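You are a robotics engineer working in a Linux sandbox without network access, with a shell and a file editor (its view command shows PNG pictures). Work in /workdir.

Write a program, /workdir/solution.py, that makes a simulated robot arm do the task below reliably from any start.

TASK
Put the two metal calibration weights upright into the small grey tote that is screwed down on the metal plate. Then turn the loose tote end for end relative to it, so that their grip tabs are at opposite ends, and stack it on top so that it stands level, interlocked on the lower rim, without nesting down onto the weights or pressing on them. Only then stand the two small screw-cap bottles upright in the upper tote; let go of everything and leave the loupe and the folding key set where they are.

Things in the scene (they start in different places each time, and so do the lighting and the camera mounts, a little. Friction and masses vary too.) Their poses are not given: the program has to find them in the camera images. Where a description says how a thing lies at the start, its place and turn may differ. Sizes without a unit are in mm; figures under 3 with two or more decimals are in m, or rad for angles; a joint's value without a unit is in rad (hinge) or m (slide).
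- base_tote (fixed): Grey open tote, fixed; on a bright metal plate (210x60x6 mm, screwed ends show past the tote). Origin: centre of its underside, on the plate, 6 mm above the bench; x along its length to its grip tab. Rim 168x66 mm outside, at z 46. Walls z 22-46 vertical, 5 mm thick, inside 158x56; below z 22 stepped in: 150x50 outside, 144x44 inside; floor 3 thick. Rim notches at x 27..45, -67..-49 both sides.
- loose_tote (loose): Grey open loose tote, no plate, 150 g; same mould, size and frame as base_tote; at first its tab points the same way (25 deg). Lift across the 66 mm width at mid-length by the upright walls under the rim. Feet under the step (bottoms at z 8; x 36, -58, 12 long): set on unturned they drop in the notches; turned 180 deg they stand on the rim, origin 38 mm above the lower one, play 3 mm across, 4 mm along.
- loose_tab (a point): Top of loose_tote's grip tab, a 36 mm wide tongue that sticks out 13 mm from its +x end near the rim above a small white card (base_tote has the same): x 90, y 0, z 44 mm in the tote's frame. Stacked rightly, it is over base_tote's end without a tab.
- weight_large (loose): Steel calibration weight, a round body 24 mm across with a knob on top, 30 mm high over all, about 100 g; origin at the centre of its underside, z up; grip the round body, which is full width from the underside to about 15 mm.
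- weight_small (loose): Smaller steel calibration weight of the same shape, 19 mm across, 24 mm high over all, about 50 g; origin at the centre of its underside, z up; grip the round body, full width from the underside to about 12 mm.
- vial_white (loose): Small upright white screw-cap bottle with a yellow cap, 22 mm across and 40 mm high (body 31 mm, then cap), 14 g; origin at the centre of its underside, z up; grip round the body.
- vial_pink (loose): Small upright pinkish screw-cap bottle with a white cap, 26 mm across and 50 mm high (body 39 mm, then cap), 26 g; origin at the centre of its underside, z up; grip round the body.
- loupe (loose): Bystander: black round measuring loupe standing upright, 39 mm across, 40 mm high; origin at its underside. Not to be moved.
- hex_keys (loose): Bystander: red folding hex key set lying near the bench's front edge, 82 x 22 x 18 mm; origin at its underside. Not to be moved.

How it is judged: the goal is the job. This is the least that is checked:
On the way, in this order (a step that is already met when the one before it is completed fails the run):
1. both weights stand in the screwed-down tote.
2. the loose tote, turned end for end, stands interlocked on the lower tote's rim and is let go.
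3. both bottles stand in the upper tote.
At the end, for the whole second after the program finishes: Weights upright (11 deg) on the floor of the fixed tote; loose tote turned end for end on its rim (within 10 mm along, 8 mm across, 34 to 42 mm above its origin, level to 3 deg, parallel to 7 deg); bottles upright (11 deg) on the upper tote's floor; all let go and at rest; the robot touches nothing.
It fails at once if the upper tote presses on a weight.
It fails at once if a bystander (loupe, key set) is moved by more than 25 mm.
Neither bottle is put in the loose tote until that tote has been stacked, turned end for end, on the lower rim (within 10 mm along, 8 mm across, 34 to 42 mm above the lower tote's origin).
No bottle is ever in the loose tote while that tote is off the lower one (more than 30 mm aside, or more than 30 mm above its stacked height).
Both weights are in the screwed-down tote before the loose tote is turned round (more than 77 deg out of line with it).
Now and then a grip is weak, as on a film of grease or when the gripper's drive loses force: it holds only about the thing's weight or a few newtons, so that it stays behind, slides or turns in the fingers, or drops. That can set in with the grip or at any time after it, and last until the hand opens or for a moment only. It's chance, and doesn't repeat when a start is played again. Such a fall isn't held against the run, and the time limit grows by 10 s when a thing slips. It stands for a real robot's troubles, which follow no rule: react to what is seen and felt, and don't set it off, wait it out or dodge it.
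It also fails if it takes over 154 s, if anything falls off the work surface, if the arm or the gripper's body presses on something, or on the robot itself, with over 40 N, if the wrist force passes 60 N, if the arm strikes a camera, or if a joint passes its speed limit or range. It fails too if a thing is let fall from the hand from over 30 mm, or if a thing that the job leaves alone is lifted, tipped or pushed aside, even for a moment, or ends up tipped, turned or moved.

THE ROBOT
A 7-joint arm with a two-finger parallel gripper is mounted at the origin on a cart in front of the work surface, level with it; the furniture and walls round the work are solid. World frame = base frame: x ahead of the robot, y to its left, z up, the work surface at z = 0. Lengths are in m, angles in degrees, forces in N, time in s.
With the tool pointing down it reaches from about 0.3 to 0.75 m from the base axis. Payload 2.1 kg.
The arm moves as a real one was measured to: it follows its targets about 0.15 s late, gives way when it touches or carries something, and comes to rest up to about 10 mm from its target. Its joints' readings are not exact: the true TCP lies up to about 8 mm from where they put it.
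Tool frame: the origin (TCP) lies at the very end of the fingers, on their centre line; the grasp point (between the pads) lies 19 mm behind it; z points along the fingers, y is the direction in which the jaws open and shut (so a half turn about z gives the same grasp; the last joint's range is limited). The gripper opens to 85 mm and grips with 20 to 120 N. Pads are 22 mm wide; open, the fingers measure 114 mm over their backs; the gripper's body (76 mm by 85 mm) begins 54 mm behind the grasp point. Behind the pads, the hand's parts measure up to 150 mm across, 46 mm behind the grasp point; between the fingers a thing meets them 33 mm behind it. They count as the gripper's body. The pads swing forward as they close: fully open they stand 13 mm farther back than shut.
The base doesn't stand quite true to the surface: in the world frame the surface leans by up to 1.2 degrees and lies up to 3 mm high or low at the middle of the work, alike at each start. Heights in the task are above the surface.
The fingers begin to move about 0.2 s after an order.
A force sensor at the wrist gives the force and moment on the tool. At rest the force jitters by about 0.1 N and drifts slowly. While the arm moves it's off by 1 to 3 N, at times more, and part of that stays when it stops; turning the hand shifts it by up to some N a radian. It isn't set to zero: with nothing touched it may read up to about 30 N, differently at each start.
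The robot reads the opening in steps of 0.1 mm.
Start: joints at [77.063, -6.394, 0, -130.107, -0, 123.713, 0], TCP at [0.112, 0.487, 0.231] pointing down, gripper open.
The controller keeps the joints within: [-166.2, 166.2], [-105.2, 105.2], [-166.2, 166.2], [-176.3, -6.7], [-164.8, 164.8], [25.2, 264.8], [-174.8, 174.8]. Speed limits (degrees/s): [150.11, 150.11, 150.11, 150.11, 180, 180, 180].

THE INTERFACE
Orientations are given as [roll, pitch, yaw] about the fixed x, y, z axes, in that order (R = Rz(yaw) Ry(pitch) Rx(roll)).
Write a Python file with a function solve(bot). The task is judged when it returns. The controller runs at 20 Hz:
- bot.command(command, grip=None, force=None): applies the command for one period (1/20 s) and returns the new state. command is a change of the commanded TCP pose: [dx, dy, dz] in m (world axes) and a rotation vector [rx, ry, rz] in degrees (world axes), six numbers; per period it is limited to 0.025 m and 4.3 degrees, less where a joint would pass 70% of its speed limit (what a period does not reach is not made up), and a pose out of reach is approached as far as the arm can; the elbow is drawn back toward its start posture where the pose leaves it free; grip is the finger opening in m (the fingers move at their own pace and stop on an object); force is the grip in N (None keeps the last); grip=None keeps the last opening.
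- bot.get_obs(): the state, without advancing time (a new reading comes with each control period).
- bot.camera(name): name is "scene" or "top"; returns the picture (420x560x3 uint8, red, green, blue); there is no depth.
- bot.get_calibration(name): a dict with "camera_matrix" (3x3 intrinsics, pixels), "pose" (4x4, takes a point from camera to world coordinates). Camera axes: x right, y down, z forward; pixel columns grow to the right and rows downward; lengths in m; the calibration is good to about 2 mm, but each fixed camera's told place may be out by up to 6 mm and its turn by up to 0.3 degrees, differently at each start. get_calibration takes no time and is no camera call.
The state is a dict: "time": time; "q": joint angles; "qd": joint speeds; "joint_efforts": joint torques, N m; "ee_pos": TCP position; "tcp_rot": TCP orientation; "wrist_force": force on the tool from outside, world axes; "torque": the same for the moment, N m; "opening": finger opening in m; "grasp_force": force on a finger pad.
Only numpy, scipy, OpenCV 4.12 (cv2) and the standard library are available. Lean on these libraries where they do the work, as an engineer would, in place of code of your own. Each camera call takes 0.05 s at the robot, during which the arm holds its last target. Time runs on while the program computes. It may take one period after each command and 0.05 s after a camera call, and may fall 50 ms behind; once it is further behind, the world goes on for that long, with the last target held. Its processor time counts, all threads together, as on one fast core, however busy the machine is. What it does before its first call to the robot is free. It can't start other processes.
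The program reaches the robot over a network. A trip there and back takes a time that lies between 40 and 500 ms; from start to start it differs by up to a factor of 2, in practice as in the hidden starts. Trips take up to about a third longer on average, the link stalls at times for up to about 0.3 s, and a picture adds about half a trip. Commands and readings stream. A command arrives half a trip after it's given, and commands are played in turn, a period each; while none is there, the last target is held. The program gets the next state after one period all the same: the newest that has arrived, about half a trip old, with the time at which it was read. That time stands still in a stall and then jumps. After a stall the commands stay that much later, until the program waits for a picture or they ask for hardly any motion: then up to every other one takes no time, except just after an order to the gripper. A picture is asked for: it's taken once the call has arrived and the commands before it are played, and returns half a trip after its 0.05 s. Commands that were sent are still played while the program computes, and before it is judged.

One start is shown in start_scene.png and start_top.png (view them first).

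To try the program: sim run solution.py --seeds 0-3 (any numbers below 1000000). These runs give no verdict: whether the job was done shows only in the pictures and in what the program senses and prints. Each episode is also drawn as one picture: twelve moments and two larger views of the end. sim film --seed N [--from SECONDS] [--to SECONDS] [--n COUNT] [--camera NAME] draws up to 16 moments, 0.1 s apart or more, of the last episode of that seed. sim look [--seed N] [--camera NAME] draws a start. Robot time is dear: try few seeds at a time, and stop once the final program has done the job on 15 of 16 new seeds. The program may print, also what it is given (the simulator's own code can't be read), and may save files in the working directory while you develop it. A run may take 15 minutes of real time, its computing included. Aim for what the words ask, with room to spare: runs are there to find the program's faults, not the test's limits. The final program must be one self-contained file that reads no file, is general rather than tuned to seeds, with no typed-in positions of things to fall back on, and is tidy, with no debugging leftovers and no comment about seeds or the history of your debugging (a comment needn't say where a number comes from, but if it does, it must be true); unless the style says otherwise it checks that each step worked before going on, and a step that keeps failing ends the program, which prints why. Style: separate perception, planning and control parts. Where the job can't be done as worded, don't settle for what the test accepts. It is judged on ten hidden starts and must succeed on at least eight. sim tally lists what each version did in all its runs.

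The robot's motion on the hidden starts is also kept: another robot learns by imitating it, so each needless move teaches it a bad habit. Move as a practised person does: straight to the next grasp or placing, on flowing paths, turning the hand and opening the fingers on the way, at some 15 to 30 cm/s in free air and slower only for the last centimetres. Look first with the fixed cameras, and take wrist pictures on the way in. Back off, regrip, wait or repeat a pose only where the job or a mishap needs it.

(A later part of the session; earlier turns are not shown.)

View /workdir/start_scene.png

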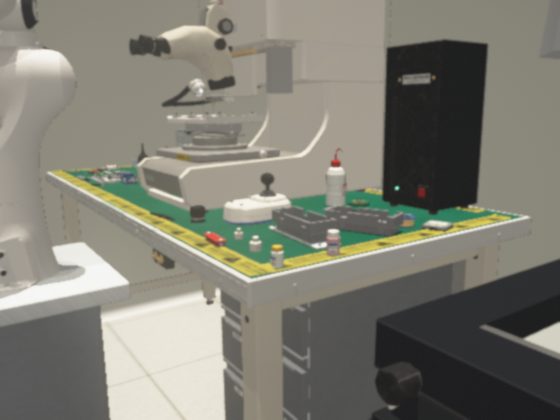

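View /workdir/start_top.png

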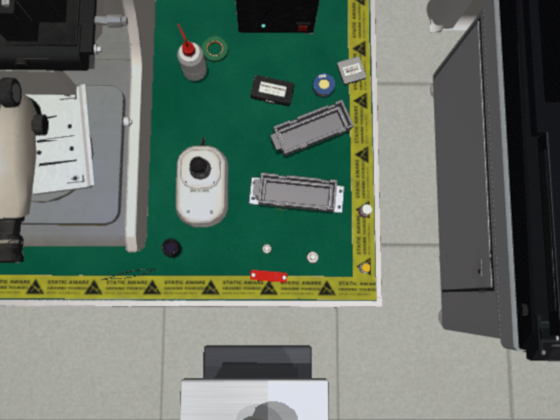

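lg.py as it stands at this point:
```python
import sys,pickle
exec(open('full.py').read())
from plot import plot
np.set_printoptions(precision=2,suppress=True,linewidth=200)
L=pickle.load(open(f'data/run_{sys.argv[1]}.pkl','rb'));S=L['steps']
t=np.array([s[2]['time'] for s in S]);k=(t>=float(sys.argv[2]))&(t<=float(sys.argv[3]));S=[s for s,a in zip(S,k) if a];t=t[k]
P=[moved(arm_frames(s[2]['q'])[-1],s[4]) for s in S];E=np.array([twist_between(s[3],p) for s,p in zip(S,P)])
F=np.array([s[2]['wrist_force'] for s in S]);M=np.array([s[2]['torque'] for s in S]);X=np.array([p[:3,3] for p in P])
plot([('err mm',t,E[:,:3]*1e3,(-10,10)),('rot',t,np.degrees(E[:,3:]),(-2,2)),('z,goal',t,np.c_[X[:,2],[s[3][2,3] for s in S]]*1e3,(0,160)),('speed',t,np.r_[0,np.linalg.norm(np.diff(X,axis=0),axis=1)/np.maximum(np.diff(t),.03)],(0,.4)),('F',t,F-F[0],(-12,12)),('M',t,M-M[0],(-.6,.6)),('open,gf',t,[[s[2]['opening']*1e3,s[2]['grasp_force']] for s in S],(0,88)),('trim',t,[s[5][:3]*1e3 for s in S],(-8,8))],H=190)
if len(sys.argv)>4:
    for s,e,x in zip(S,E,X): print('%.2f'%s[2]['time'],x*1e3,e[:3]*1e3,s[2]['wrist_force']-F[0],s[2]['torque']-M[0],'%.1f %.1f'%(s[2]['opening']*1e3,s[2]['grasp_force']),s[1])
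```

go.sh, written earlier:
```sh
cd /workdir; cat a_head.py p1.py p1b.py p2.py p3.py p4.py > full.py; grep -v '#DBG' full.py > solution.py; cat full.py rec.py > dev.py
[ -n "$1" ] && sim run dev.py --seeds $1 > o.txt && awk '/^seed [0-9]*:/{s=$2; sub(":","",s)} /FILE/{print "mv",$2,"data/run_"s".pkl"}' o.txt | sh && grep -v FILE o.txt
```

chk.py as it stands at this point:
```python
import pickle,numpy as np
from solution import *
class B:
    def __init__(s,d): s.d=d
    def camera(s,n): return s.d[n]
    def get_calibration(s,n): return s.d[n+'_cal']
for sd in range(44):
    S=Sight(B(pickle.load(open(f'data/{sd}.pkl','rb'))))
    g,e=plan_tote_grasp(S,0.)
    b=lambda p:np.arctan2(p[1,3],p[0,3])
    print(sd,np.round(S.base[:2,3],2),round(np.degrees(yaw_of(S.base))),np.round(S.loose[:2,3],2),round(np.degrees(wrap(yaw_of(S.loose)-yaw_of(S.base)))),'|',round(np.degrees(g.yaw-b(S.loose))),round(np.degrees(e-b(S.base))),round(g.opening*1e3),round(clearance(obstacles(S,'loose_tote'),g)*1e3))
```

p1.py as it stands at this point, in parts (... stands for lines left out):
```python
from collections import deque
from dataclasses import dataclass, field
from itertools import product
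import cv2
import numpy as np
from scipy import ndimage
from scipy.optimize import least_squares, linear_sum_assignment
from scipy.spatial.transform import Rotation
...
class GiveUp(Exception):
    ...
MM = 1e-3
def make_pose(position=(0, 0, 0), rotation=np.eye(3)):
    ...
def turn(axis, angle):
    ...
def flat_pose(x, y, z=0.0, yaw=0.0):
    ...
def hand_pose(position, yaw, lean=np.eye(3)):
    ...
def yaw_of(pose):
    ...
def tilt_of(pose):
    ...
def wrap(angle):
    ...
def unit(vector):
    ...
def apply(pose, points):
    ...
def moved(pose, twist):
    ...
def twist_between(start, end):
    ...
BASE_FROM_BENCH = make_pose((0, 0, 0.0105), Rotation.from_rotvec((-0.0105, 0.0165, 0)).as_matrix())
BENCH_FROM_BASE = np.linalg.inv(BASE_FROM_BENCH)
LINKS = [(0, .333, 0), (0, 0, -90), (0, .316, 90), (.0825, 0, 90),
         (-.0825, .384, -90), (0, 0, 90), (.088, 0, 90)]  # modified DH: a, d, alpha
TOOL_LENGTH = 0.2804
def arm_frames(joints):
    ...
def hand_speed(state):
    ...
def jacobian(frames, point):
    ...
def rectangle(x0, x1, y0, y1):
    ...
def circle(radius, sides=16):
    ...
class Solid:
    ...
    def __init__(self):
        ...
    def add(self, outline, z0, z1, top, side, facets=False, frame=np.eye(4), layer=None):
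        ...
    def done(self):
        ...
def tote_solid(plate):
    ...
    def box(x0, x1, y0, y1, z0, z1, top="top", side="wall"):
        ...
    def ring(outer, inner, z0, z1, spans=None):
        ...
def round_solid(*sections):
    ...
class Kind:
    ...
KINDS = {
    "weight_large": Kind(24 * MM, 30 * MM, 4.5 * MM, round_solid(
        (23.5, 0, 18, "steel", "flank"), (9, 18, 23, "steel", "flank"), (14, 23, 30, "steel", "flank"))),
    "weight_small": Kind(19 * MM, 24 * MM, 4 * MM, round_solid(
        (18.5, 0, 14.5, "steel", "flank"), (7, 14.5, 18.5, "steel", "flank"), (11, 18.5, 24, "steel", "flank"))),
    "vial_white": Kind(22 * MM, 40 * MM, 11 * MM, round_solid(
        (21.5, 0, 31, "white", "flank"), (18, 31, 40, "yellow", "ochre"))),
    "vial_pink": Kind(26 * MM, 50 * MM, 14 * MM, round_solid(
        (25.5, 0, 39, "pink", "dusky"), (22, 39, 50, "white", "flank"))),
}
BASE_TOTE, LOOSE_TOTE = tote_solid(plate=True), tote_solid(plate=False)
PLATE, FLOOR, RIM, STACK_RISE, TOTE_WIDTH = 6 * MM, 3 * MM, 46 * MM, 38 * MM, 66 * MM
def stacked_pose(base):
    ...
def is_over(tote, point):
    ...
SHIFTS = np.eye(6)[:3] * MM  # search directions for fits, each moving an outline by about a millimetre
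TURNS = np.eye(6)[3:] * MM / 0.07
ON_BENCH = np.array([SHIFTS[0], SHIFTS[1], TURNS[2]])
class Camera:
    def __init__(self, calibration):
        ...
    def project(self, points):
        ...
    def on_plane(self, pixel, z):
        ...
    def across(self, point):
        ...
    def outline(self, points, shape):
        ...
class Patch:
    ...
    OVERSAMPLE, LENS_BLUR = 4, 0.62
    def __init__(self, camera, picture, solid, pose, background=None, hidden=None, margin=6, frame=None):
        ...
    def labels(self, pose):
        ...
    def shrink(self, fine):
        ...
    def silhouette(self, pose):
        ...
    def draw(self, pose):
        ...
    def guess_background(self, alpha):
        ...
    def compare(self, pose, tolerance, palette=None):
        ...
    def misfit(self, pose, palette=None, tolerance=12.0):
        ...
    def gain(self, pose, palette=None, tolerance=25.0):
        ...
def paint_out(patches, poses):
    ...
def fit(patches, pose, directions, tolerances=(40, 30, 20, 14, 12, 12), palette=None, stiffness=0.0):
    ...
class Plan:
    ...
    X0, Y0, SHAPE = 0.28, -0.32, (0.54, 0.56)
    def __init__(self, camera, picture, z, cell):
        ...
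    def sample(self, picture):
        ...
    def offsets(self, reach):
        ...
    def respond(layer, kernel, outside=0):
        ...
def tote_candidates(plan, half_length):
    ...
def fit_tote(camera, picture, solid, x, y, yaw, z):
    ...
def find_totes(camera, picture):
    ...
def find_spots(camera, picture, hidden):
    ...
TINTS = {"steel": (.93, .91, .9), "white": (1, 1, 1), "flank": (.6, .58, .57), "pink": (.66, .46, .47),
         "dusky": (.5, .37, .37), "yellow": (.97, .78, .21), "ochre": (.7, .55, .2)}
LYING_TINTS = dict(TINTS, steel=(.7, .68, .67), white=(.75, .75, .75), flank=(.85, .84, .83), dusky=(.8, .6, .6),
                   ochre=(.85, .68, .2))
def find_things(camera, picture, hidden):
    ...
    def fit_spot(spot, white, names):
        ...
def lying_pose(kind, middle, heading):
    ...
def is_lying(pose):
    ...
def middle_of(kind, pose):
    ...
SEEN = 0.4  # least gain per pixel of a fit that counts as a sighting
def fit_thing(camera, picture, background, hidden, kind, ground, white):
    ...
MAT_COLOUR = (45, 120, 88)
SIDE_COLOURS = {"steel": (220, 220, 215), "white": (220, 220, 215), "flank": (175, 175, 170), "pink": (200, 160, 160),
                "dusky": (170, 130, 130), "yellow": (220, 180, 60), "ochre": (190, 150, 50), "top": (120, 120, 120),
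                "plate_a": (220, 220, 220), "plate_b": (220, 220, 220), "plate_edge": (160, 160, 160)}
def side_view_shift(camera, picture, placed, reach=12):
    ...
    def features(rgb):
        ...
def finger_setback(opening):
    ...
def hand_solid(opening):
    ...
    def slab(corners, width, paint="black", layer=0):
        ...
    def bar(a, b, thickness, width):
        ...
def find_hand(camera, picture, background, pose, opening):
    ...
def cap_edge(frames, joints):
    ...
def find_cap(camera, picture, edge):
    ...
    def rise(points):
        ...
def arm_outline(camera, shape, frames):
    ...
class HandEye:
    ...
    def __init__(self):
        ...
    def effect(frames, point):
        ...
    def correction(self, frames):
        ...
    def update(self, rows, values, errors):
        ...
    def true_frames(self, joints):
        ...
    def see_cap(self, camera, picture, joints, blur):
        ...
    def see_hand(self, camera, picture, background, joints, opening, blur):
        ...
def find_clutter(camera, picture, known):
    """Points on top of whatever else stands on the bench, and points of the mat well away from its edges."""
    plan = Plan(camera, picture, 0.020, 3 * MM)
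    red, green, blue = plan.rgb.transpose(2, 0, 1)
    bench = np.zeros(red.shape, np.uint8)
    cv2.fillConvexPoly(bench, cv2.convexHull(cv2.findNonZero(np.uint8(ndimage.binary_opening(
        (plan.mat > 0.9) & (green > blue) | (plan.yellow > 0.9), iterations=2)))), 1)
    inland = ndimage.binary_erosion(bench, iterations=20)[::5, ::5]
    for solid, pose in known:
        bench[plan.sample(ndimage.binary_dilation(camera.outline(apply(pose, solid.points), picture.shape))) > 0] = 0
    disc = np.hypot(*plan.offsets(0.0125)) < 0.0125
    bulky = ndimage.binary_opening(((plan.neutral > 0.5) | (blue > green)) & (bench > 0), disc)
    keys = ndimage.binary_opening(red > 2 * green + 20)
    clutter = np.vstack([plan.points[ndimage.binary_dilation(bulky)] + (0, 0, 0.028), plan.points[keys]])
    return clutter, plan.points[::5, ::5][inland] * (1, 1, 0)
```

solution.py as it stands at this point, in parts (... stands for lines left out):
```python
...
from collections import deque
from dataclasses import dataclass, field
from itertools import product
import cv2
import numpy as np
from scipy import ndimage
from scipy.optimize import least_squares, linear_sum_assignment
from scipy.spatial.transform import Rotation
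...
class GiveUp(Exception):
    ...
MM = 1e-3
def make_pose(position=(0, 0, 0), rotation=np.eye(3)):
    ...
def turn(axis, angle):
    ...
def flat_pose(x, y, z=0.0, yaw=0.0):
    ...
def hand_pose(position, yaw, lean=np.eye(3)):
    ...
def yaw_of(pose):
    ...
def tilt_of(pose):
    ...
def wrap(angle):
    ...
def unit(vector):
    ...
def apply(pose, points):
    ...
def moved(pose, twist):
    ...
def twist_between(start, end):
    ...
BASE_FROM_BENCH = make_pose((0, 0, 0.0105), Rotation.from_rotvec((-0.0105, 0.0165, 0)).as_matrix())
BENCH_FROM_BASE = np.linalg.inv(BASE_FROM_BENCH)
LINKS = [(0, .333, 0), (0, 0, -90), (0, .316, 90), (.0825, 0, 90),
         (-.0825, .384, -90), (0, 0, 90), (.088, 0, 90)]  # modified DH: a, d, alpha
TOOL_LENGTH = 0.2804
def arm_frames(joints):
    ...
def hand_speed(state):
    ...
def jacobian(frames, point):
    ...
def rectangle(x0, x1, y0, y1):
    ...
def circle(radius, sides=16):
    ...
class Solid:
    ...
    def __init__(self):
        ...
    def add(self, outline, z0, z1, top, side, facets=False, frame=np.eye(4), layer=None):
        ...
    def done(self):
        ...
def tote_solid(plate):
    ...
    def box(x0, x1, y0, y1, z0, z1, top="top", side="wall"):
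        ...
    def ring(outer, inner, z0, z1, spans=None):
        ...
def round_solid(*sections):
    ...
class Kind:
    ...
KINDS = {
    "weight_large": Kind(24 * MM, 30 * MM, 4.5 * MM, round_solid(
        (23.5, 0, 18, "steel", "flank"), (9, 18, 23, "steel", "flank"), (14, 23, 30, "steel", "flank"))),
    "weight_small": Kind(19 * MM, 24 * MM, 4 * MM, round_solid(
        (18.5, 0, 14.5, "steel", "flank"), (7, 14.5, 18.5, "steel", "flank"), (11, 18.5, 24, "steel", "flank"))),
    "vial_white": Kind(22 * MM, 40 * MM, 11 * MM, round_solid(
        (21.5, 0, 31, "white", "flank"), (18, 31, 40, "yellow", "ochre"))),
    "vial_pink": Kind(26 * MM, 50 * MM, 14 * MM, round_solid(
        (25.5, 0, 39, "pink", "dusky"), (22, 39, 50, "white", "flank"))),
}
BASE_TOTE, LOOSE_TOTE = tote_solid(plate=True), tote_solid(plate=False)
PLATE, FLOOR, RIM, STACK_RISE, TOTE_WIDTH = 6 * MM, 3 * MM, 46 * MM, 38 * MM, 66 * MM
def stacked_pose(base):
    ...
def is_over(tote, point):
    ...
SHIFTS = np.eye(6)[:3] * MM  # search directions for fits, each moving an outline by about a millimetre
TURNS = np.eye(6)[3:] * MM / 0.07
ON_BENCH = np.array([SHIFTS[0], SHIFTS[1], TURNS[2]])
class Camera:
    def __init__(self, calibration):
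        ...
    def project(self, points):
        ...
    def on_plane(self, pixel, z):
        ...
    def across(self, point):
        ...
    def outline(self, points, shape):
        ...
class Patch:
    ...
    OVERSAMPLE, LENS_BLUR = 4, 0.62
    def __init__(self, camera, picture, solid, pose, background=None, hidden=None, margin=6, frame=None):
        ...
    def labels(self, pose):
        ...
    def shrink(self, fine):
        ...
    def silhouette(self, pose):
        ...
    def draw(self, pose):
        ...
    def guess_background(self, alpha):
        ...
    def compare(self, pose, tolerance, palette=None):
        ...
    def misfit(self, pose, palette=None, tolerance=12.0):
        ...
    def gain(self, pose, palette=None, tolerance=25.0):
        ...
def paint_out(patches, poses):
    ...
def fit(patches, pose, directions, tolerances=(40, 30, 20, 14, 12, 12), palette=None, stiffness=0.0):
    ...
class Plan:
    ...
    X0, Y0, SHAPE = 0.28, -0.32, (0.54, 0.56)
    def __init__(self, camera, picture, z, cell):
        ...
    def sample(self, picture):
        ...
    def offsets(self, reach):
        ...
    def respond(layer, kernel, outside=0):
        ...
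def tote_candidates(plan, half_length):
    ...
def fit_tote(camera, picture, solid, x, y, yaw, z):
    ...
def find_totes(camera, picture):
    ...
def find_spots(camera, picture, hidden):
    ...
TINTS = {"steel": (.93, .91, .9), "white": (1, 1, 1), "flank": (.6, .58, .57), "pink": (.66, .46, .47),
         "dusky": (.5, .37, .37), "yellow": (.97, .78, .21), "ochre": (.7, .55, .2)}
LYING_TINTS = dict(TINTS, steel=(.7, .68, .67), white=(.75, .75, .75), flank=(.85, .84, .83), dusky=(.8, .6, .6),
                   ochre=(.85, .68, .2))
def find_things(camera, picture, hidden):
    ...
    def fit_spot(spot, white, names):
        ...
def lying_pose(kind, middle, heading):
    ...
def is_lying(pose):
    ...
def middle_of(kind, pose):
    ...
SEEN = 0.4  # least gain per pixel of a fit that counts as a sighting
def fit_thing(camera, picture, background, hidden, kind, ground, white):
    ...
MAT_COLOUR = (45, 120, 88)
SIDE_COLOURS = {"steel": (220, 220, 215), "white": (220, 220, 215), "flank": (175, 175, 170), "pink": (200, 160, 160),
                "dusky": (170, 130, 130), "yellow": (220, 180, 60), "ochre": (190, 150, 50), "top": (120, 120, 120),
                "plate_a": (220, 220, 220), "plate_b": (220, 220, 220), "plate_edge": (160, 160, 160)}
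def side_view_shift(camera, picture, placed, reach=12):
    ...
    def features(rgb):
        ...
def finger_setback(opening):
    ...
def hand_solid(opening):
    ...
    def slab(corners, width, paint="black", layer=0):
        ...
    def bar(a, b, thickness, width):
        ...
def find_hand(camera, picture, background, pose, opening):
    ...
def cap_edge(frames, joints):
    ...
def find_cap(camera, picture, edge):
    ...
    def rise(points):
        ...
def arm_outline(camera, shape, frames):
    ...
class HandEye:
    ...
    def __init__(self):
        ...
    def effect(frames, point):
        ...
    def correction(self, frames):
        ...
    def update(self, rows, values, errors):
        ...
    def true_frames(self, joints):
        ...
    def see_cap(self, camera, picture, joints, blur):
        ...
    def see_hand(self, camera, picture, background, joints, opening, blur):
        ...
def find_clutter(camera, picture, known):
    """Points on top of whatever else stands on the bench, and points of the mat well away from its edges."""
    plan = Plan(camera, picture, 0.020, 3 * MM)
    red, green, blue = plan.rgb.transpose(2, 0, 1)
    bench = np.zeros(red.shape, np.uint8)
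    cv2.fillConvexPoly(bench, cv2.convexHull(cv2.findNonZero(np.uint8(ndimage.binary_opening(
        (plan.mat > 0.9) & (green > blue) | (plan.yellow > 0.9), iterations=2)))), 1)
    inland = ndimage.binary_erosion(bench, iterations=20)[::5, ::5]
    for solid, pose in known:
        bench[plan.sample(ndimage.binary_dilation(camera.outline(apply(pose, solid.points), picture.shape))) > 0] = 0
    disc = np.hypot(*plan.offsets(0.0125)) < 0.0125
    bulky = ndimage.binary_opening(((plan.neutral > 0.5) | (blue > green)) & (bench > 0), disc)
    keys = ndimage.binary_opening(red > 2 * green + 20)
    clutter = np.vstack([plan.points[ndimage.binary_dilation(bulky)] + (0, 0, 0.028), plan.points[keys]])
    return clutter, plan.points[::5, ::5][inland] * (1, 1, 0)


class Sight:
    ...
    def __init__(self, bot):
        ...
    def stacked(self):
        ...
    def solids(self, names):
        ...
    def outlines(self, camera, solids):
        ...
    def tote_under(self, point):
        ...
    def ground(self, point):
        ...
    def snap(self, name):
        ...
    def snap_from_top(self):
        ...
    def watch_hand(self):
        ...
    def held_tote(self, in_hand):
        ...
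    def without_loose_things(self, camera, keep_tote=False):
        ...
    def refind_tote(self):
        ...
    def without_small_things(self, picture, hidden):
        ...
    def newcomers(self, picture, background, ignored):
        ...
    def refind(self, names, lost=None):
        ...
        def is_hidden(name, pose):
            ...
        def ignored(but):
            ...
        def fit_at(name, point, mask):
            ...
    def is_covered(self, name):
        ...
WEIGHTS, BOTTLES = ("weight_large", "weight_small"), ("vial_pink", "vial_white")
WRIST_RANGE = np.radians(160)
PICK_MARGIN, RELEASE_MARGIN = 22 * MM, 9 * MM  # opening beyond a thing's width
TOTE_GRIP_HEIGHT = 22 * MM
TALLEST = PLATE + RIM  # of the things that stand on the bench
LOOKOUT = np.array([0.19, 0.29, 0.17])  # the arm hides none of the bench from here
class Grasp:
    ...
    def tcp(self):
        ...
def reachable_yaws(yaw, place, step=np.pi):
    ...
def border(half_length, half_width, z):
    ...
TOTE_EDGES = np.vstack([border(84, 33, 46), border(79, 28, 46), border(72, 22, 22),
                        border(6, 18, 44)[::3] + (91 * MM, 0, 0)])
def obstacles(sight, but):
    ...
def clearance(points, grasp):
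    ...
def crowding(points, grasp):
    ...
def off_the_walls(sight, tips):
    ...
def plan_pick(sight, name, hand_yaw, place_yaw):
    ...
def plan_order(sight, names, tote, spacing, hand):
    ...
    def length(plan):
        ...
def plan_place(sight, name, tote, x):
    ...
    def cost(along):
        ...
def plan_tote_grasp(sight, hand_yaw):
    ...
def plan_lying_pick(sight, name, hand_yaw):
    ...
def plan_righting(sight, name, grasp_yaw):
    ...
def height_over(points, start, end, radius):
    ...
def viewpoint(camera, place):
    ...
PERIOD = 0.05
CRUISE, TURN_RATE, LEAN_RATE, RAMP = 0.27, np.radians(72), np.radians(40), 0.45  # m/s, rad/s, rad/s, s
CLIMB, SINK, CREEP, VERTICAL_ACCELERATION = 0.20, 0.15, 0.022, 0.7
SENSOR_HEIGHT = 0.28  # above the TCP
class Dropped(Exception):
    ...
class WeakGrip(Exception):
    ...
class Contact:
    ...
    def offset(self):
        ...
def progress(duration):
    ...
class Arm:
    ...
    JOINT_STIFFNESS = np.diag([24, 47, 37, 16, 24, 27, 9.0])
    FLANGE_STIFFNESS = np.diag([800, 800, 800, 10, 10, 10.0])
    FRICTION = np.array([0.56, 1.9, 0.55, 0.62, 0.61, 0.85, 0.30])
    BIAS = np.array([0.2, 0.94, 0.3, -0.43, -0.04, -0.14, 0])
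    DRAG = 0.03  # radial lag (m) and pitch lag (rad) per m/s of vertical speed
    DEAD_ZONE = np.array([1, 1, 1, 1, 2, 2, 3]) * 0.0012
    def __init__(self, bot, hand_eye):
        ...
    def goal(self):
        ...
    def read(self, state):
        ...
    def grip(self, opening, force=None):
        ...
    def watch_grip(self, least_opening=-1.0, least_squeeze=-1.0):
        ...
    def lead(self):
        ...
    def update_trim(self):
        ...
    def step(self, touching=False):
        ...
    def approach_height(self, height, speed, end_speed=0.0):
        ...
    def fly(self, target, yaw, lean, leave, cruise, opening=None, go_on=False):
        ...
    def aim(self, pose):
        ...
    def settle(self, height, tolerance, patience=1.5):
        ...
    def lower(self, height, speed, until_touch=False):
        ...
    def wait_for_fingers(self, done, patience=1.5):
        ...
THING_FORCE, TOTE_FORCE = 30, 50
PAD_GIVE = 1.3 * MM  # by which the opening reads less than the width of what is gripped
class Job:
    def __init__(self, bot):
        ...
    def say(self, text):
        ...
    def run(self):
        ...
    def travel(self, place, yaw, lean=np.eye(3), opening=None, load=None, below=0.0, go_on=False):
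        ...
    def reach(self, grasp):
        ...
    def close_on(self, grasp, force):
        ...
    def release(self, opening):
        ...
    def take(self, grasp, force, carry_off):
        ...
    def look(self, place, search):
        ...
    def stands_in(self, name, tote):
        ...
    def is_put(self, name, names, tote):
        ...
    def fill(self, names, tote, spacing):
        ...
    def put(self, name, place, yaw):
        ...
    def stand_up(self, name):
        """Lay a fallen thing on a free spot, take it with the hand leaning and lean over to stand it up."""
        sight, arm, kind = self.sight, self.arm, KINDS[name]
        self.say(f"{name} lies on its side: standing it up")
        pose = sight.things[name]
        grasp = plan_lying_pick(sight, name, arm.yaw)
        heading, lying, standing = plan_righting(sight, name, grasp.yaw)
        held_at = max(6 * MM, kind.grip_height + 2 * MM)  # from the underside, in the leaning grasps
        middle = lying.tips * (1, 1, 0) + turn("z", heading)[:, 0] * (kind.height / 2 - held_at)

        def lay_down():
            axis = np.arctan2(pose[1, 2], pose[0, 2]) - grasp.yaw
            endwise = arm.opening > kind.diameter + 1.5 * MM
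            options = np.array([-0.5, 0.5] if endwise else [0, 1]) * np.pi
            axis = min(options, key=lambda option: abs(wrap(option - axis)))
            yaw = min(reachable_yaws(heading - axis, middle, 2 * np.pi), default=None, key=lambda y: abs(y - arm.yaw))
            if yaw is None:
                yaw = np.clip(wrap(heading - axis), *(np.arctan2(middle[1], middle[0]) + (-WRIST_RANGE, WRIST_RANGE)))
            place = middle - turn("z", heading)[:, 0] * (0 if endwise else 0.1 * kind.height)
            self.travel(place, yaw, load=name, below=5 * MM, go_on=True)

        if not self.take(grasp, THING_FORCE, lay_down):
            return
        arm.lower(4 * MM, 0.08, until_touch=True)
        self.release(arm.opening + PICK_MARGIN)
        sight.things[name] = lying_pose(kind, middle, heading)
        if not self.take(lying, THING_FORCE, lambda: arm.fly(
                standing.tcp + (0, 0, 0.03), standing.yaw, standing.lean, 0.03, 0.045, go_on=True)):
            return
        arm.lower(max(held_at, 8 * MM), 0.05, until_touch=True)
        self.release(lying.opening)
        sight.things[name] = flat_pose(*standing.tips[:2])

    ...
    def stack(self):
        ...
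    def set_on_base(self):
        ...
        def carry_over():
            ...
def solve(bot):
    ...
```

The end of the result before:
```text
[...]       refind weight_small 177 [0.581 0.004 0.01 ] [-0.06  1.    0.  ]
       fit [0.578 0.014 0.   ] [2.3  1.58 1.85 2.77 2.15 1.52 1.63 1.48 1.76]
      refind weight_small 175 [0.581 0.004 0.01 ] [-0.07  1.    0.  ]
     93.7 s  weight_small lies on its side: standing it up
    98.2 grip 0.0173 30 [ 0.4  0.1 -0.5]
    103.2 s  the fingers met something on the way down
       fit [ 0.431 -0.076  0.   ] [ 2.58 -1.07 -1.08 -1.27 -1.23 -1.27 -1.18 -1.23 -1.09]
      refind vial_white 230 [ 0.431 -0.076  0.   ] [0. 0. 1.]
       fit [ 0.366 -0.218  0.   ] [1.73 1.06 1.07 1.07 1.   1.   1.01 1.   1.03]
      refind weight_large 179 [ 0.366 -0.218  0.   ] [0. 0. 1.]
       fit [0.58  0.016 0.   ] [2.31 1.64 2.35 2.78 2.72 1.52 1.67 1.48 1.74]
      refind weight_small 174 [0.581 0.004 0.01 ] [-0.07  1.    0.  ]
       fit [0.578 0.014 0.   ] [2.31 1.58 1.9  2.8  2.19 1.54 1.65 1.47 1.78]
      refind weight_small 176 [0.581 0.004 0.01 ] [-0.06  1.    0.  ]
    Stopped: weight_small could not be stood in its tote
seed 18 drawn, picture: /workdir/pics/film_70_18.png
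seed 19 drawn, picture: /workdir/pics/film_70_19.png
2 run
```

```bash
cd /workdir && sim film --seed 19 --from 28 --to 34 --n 12 --camera scene; export OPENBLAS_NUM_THREADS=1; python3 lg.py 19 31.5 34 1 | head -60
```

View /workdir/pics/film_70_19.png

```text
picture: /workdir/pics/part_1_19.png
31.53 [582.3   13.84  21.87] [  2.36   0.34 -42.59] [0. 0. 0.] [0. 0. 0.] 39.2 0.0 {}
31.58 [582.55  13.8   31.61] [  2.61   0.37 -36.66] [ 0.13 -0.87  0.84] [ 0.01 -0.   -0.  ] 39.2 0.0 {}
31.63 [582.69  13.67  42.22] [  2.75   0.35 -28.73] [ 0.39 -1.55  2.69] [-0.   -0.   -0.01] 39.2 0.0 {}
31.68 [582.5   13.35  52.51] [  2.55   0.15 -19.49] [ 0.57 -0.52  2.59] [ 0.01 -0.   -0.01] 40.8 0.0 {}
31.73 [582.02  12.93  61.55] [  2.07  -0.11 -10.45] [-0.56 -1.4   3.73] [-0.02 -0.   -0.  ] 41.0 0.0 {}
31.77 [581.28  12.8   67.56] [ 1.33 -0.08 -4.44] [-0.33 -2.02  3.1 ] [-0.04  0.   -0.01] 41.0 0.0 {}
31.83 [580.07  13.06  73.43] [0.12 0.33 1.43] [-0.83 -1.38  3.02] [-0.03  0.02 -0.01] 41.0 0.0 {}
31.88 [579.05  13.94  76.07] [-0.91  1.37  4.07] [-0.67 -1.02  3.33] [ 0.01  0.02 -0.  ] 41.0 0.0 {}
31.93 [578.11  15.11  76.71] [-1.85  2.7   4.71] [-0.11 -1.36  2.84] [ 0.04 -0.03  0.01] 41.0 0.0 {}
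31.98 [576.68  16.51  76.29] [-3.28  4.25  4.29] [-0.75 -0.08  1.83] [ 0.1  -0.02 -0.01] 41.0 0.0 {}
32.03 [574.98  17.8   75.74] [-4.99  5.71  3.74] [-1.69 -0.59  1.66] [ 0.16  0.03 -0.01] 41.0 0.0 {}
32.08 [573.6   19.1   75.03] [-6.36  7.16  3.03] [-1.43 -0.09  2.88] [ 0.21  0.01 -0.01] 41.0 0.0 {}
32.13 [572.63  20.    73.91] [-7.34  8.22  1.91] [-1.13 -0.15  2.3 ] [ 0.28  0.04 -0.02] 41.0 0.0 {}
32.17 [572.23  20.32  72.79] [-7.75  8.7   0.79] [-0.98 -0.4   2.02] [ 0.31  0.03 -0.01] 41.0 0.0 {}
32.23 [572.32  20.14  71.22] [-7.65  8.67 -0.78] [-0.29 -0.99  2.27] [ 0.34  0.03 -0.01] 41.0 0.0 {}
32.28 [572.63  19.63  69.95] [-7.35  8.33 -2.05] [-0.45 -0.99  2.49] [ 0.37  0.02 -0.01] 41.0 0.0 {}
32.33 [573.08  19.04  68.95] [-6.9   7.89 -3.05] [-0.08 -0.63  2.61] [0.41 0.02 0.  ] 41.0 0.0 {}
32.38 [573.37  18.48  68.26] [-6.62  7.49 -3.74] [-0.89 -0.32  2.77] [ 0.43  0.01 -0.01] 41.0 0.0 {}
32.43 [573.62  17.93  67.61] [-6.37  7.1  -4.39] [-0.58 -1.03  2.55] [ 0.48 -0.   -0.  ] 41.0 0.0 {}
32.48 [573.67  17.59  67.3 ] [-6.32  6.91 -4.7 ] [-0.31 -0.43  2.7 ] [ 0.52  0.02 -0.  ] 41.0 0.0 {}
32.53 [573.63  17.24  67.13] [-6.36  6.71 -4.87] [-0.81 -0.73  2.17] [ 0.55  0.02 -0.01] 41.0 0.0 {}
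32.58 [573.51  17.04  67.09] [-6.48  6.64 -4.91] [-0.67 -0.58  2.28] [ 0.58  0.03 -0.01] 41.0 0.0 {}
32.62 [573.37  16.71  67.06] [-6.62  6.41 -4.94] [-0.93 -0.52  2.89] [ 0.63  0.03 -0.02] 41.0 0.0 {}
32.68 [573.23  16.29  67.01] [-6.77  6.07 -4.99] [-1.06 -0.77  2.09] [ 0.65  0.03 -0.02] 41.0 0.0 {}
32.73 [573.11  15.9   66.93] [-6.89  5.74 -5.07] [-1.01 -0.31  2.42] [ 0.7   0.04 -0.02] 41.0 0.0 {}
32.77 [573.13  15.56  66.79] [-6.87  5.43 -3.46] [-0.74  0.03  2.41] [ 0.72  0.03 -0.03] 41.0 0.0 {}
32.83 [573.33  15.26  66.59] [-6.67  5.14 -0.16] [-1.46 -0.03  2.32] [ 0.76  0.04 -0.02] 41.0 0.0 {}
32.88 [573.82  14.92  66.32] [-6.18  4.8   4.82] [-1.   -0.16  2.28] [ 0.8   0.05 -0.04] 41.0 0.0 {}
32.93 [574.48  14.59  66.2 ] [-5.51  4.47 11.7 ] [-0.65  0.69  1.91] [ 0.81  0.05 -0.03] 41.0 0.0 {}
32.98 [575.4   14.21  65.95] [-4.6   4.08 16.95] [-0.61  0.72  1.67] [ 0.81  0.05 -0.03] 41.0 0.0 {}
33.03 [576.51  13.77  65.19] [-3.49  3.65 21.69] [-0.46  0.52  1.88] [ 0.79  0.05 -0.02] 41.0 0.0 {}
33.08 [577.56  13.23  63.44] [-2.43  3.11 25.44] [-0.6   0.4   3.19] [ 0.8   0.04 -0.01] 41.0 0.0 {}
33.12 [577.82  12.37  61.11] [-2.17  2.25 28.61] [-0.43  0.31  2.91] [ 0.79  0.02 -0.  ] 41.0 0.0 {}
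33.17 [577.44  11.2   57.2 ] [-2.55  1.08 30.2 ] [-0.59 -0.62  2.85] [ 0.77  0.02 -0.02] 41.0 0.0 {}
33.23 [576.79  10.26  51.42] [-3.21  0.14 29.92] [-0.43 -0.73  2.57] [ 0.76  0.06 -0.05] 41.0 0.0 {}
33.28 [577.    10.47  45.31] [-3.    0.34 28.38] [-0.5  -0.45  2.22] [ 0.8   0.04 -0.02] 41.0 0.0 {}
33.33 [576.8    9.06  43.62] [-3.2  -1.06 30.18] [-10.91  -3.75  16.67] [-0.82  1.15 -0.94] 41.0 0.0 {}
33.38 [576.71   8.08  43.39] [-3.29 -2.04 32.27] [-10.81  -3.5   20.56] [-1.11  1.15 -0.94] 41.0 0.0 {}
33.43 [576.65   7.46  43.15] [-3.34 -2.67 -1.99] [-12.6   -3.75  25.49] [-1.56  1.31 -1.08] 41.0 0.0 {}
33.48 [576.63   7.16  42.99] [-3.37 -2.97 -5.65] [-13.56  -4.23  29.34] [-1.92  1.37 -1.16] 41.0 0.0 {}
33.53 [576.58   7.04  42.81] [ -3.34  -3.09 -11.09] [-14.21  -4.13  32.1 ] [-2.17  1.4  -1.2 ] 41.0 0.0 {}
33.58 [576.6    6.96  42.72] [ -2.71  -3.15 -18.17] [-15.53  -3.62  33.12] [-2.19  1.57 -1.3 ] 41.0 0.0 {}
33.63 [576.84   6.83  43.21] [ -0.84  -3.26 -26.44] [-9.29 -3.7  14.28] [-0.61  1.01 -0.79] 41.0 0.0 {}
33.68 [577.12   6.86  43.78] [  2.46  -3.18 -35.87] [-0.23 -1.22  1.84] [ 0.84 -0.    0.01] 41.0 0.0 {}
33.73 [577.73   7.79  45.13] [  7.65  -2.17 -44.36] [-0.96 -0.64  0.65] [ 0.87  0.05 -0.05] 41.0 0.0 {}
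33.78 [579.1    9.48  48.28] [ 15.17  -0.38 -50.04] [-1.19  0.06  0.02] [ 0.91  0.04 -0.03] 41.0 0.0 {}
33.83 [580.35  11.05  53.68] [ 23.95   1.31 -52.45] [0.34 0.84 0.36] [0.96 0.01 0.01] 41.0 0.0 {}
33.88 [580.7   11.64  61.82] [ 32.84   2.04 -51.09] [0.07 0.28 0.51] [0.94 0.03 0.  ] 41.0 0.0 {}
33.93 [580.03  11.5   72.18] [ 41.26   2.04 -46.47] [0.79 0.35 1.35] [0.92 0.02 0.01] 41.0 0.0 {}
33.98 [578.58  11.    81.82] [ 48.98   1.69 -41.5 ] [-0.24 -0.5   1.56] [0.81 0.01 0.04] 41.0 0.0 {}
```

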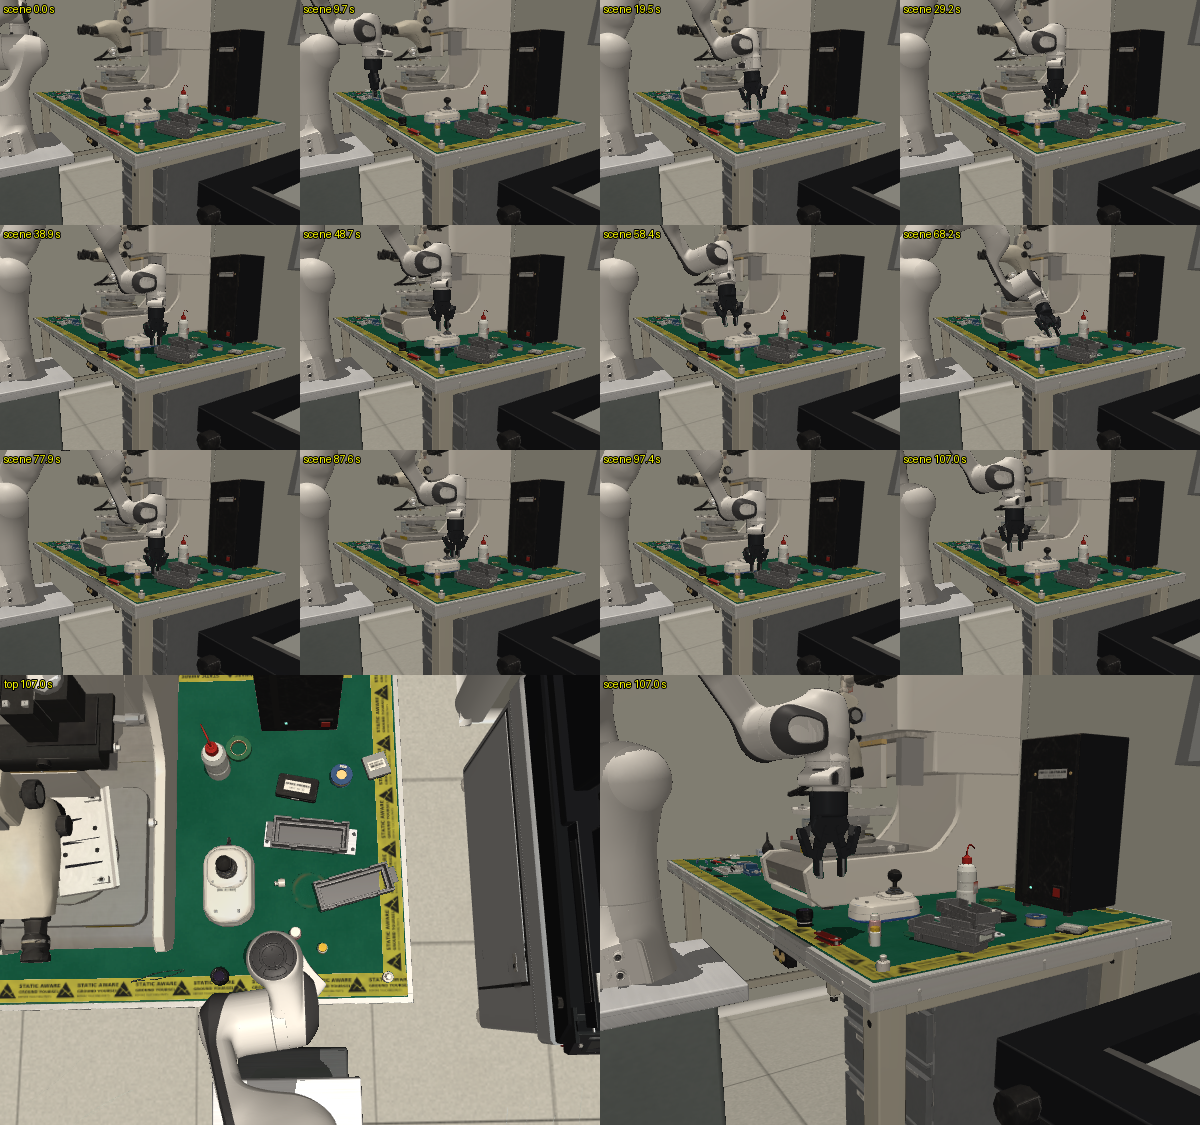

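```bash
cd /workdir && export OPENBLAS_NUM_THREADS=1; python3 - <<'E'
import pickle,numpy as np,cv2
from solution import *
class B:
    def __init__(s,d): s.d=d
    def camera(s,n): return s.d[n]
    def get_calibration(s,n): return s.d[n+'_cal']
d=pickle.load(open('data/19.pkl','rb'));S=Sight(B(d))
k=560/600
for z in np.arange(.06,.13,.01):
    p=S.top.on_plane((226*k,190*k),z);print(np.round(p,3),S.side.project(p)/k+(600,675))
print(len(S.clutter))
m=np.zeros((200,200),np.uint8)
for p in S.clutter: m[199-int((p[0]-.28)/.003),199-int((p[1]+.32)/.003)]=255
print(ndimage.distance_transform_edt(m).max()*3)
cv2.imwrite('u.png',cv2.resize(m,None,fx=3,fy=3))
E
```

View /workdir/u.png

```text
[0.589 0.117 0.06 ] [890.51670492 895.35724595]
[0.587 0.116 0.07 ] [889.99775193 891.4341937 ]
[0.585 0.115 0.08 ] [889.47548861 887.48611676]
[0.583 0.114 0.09 ] [888.94988317 883.51277494]
[0.58  0.113 0.1  ] [888.42090343 879.51392494]
[0.578 0.112 0.11 ] [887.8885168  875.48932033]
[0.576 0.11  0.12 ] [887.35269025 871.43871149]
[0.574 0.109 0.13 ] [886.81339034 867.36184558]
3148
30.0
```

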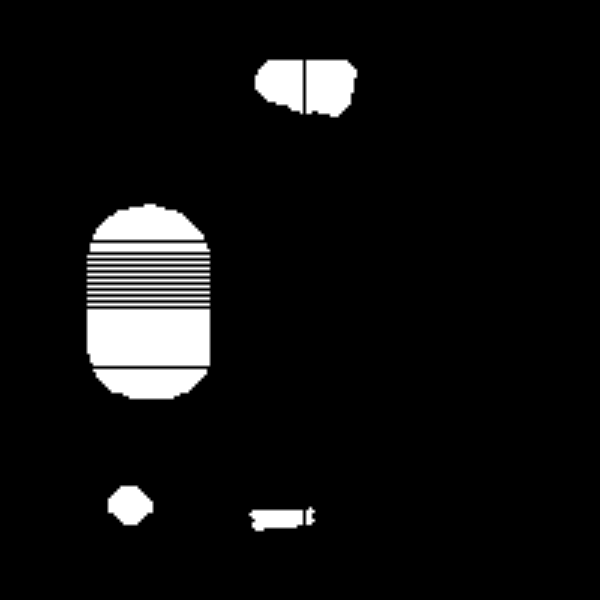

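```bash
cd /workdir && export OPENBLAS_NUM_THREADS=1; cp solution.py old_sol.py; python3 - <<'E'
s=open('p1.py').read()
s=s.replace('''    """Points on top of whatever else stands on the bench, and points of the mat well away from its edges."""''','''    """Points on top of whatever else stands on the bench, and points of the mat well away from its edges.

    Heights cannot be seen from above: wide things are taken to be tall in their middle.
    """''')
s=s.replace("""    clutter = np.vstack([plan.points[ndimage.binary_dilation(bulky)] + (0, 0, 0.028), plan.points[keys]])
""","""    tops = plan.points.copy()
    tops[..., 2] = np.interp(ndimage.distance_transform_edt(bulky) * plan.cell, (0.026, 0.040), (0.048, 0.125))
    clutter = np.vstack([tops[ndimage.binary_dilation(bulky)], plan.points[keys]])
""")
open('p1.py','w').write(s)
s=open('p4.py').read()
s=s.replace("""0.03, 0.045, go_on=True)):
            return
""","""0.03, 0.045, go_on=True)):
            sight.inland = sight.inland[np.linalg.norm(sight.inland - middle, axis=1) > 0.05]
            return
""")
open('p4.py','w').write(s)
E
bash go.sh; cat > chk.py <<'E'
import pickle,numpy as np
import solution as N, old_sol as O
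class B:
    def __init__(s,d): s.d=d
    def camera(s,n): return s.d[n]
    def get_calibration(s,n): return s.d[n+'_cal']
for sd in range(44):
    R=[]
    for M in(O,N):
        S=M.Sight(B(pickle.load(open(f'data/{sd}.pkl','rb'))));r=[]
        for n in S.things:
            P=M.obstacles(S,n);p=S.things[n][:3,3]
            r+=[round(M.plan_pick(S,n,0,0).yaw,2),round(M.height_over(P,p,S.base[:3,3],.06),3),round(M.height_over(P,p,np.array([.11,.49,0]),.06),3)]
        r+=[round(M.height_over(M.obstacles(S,'loose_tote'),S.loose[:3,3],S.base[:3,3],.11),3)]
        R.append(np.array(r))
    k=np.flatnonzero(R[0]!=R[1])
    print(sd,k,R[0][k],R[1][k],S.clutter[:,2].max())
    if sd==19:
        S.things['weight_small']=N.lying_pose(N.KINDS['weight_small'],(.564,.056,0),2.8)
        h,a,b=N.plan_righting(S,'weight_small',1.2);print(h,a.tips,N.clearance(N.obstacles(S,'weight_small'),a),N.clearance(N.obstacles(S,'weight_small'),b))
E
python3 chk.py
```

```text
0 [2 8] [0.052 0.052] [0.125 0.125] 0.125
1 [] [] [] 0.125
2 [] [] [] 0.125
3 [] [] [] 0.125
4 [] [] [] 0.125
5 [] [] [] 0.125
6 [10 12] [0.052 0.052] [0.125 0.125] 0.125
7 [12] [0.052] [0.122] 0.125
8 [] [] [] 0.125
9 [ 7 12] [0.052 0.052] [0.125 0.106] 0.125
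10 [] [] [] 0.125
11 [8] [0.052] [0.125] 0.125
12 [1] [0.052] [0.098] 0.125
13 [] [] [] 0.125
14 [ 1 12] [0.052 0.052] [0.125 0.07 ] 0.125
15 [12] [0.052] [0.053] 0.125
16 [] [] [] 0.125
17 [] [] [] 0.125
18 [ 5 11 12] [0.052 0.052 0.052] [0.092 0.125 0.098] 0.125
19 [] [] [] 0.125
-1.940480615590198 [ 0.4    -0.155   0.0105] 0.01585878117559578 0.013139192298369573
20 [ 5  8 12] [0.052 0.052 0.052] [0.125 0.075 0.104] 0.125
21 [] [] [] 0.125
22 [11 12] [0.052 0.052] [0.125 0.103] 0.125
23 [] [] [] 0.125
24 [12] [0.052] [0.062] 0.125
25 [] [] [] 0.125
26 [] [] [] 0.125
27 [ 1  8 12] [0.052 0.052 0.052] [0.125 0.104 0.054] 0.125
28 [] [] [] 0.125
29 [] [] [] 0.125
30 [] [] [] 0.125
31 [] [] [] 0.125
32 [11 12] [0.052 0.052] [0.125 0.109] 0.125
33 [7] [0.052] [0.125] 0.125
34 [] [] [] 0.125
35 [11] [0.052] [0.125] 0.125
36 [] [] [] 0.125
37 [10] [0.052] [0.125] 0.125
38 [2 8] [0.052 0.052] [0.125 0.112] 0.125
39 [11] [0.052] [0.068] 0.125
40 [11 12] [0.052 0.052] [0.125 0.062] 0.125
41 [ 8 12] [0.052 0.052] [0.125 0.068] 0.125
42 [] [] [] 0.125
43 [] [] [] 0.125
```

```bash
cd /workdir && export OPENBLAS_NUM_THREADS=1; python3 - <<'E'
s=open('p1.py').read()
s=s.replace("Heights cannot be seen from above: wide things are taken to be tall in their middle.","Heights cannot be seen from above: a dark knob in the middle of a wide thing is taken to be a tall lever.")
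a=s.index("    tops = plan.points.copy()");b=s.index("    return clutter, plan")
s=s[:a]+"""    knobs = ndimage.binary_opening((plan.rgb.max(2) < 65) & (ndimage.distance_transform_edt(bulky) > 11), iterations=3)
    levers = [camera.on_plane(pixel, 0.115) for pixel in plan.pixels[knobs]]
    clutter = np.vstack([plan.points[ndimage.binary_dilation(bulky)] + (0, 0, 0.028), plan.points[keys], *levers])
"""+s[b:]
open('p1.py','w').write(s)
E
bash go.sh; sed -i 's/S.clutter\[:,2\].max())/(lambda c:(len(c),np.round(c.min(0,initial=9)[:2],3),np.round(c.max(0,initial=-9)[:2],3)))(S.clutter[S.clutter[:,2]>.1]))/' chk.py; python3 chk.py
```

```text
0 [] [] [] (136, array([0.567, 0.105]), array([0.609, 0.141]))
1 [] [] [] (146, array([0.578, 0.097]), array([0.617, 0.134]))
2 [] [] [] (146, array([0.578, 0.099]), array([0.617, 0.135]))
3 [] [] [] (143, array([0.573, 0.093]), array([0.612, 0.13 ]))
4 [] [] [] (124, array([0.567, 0.099]), array([0.606, 0.133]))
5 [] [] [] (154, array([0.572, 0.097]), array([0.611, 0.133]))
6 [] [] [] (147, array([0.572, 0.095]), array([0.611, 0.132]))
7 [] [] [] (153, array([0.573, 0.097]), array([0.612, 0.136]))
8 [] [] [] (137, array([0.571, 0.097]), array([0.61 , 0.131]))
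9 [] [] [] (149, array([0.58 , 0.099]), array([0.616, 0.135]))
10 [] [] [] (106, array([0.581, 0.102]), array([0.612, 0.136]))
11 [] [] [] (146, array([0.566, 0.096]), array([0.602, 0.133]))
12 [] [] [] (122, array([0.575, 0.102]), array([0.611, 0.135]))
13 [] [] [] (117, array([0.578, 0.101]), array([0.615, 0.135]))
14 [] [] [] (101, array([0.577, 0.107]), array([0.607, 0.138]))
15 [] [] [] (91, array([0.58 , 0.104]), array([0.608, 0.134]))
16 [] [] [] (145, array([0.569, 0.094]), array([0.608, 0.13 ]))
17 [] [] [] (150, array([0.567, 0.1  ]), array([0.606, 0.136]))
18 [] [] [] (151, array([0.574, 0.101]), array([0.61 , 0.138]))
19 [] [] [] (129, array([0.575, 0.107]), array([0.614, 0.141]))
-1.942195487580145 [ 0.475  -0.185   0.0105] 0.020641320117222615 -0.007268507569822198
20 [] [] [] (125, array([0.571, 0.094]), array([0.61 , 0.128]))
21 [] [] [] (107, array([0.584, 0.107]), array([0.618, 0.138]))
22 [] [] [] (134, array([0.573, 0.096]), array([0.613, 0.133]))
23 [] [] [] (170, array([0.572, 0.094]), array([0.611, 0.13 ]))
24 [] [] [] (167, array([0.564, 0.105]), array([0.606, 0.141]))
25 [] [] [] (118, array([0.569, 0.1  ]), array([0.605, 0.134]))
26 [] [] [] (106, array([0.574, 0.101]), array([0.605, 0.134]))
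27 [] [] [] (122, array([0.575, 0.097]), array([0.612, 0.13 ]))
28 [] [] [] (128, array([0.571, 0.105]), array([0.607, 0.141]))
29 [] [] [] (123, array([0.57 , 0.099]), array([0.606, 0.135]))
30 [] [] [] (130, array([0.565, 0.097]), array([0.604, 0.13 ]))
31 [] [] [] (141, array([0.579, 0.1  ]), array([0.616, 0.136]))
32 [] [] [] (159, array([0.573, 0.108]), array([0.612, 0.145]))
33 [] [] [] (129, array([0.573, 0.098]), array([0.612, 0.132]))
34 [] [] [] (109, array([0.576, 0.096]), array([0.609, 0.127]))
35 [] [] [] (118, array([0.578, 0.102]), array([0.609, 0.136]))
36 [] [] [] (116, array([0.568, 0.096]), array([0.604, 0.13 ]))
37 [] [] [] (152, array([0.579, 0.1  ]), array([0.615, 0.136]))
38 [] [] [] (145, array([0.577, 0.101]), array([0.613, 0.137]))
39 [] [] [] (129, array([0.575, 0.096]), array([0.611, 0.132]))
40 [] [] [] (129, array([0.565, 0.092]), array([0.601, 0.125]))
41 [] [] [] (125, array([0.569, 0.102]), array([0.605, 0.135]))
42 [] [] [] (116, array([0.579, 0.095]), array([0.613, 0.128]))
43 [] [] [] (128, array([0.573, 0.103]), array([0.61 , 0.137]))
```

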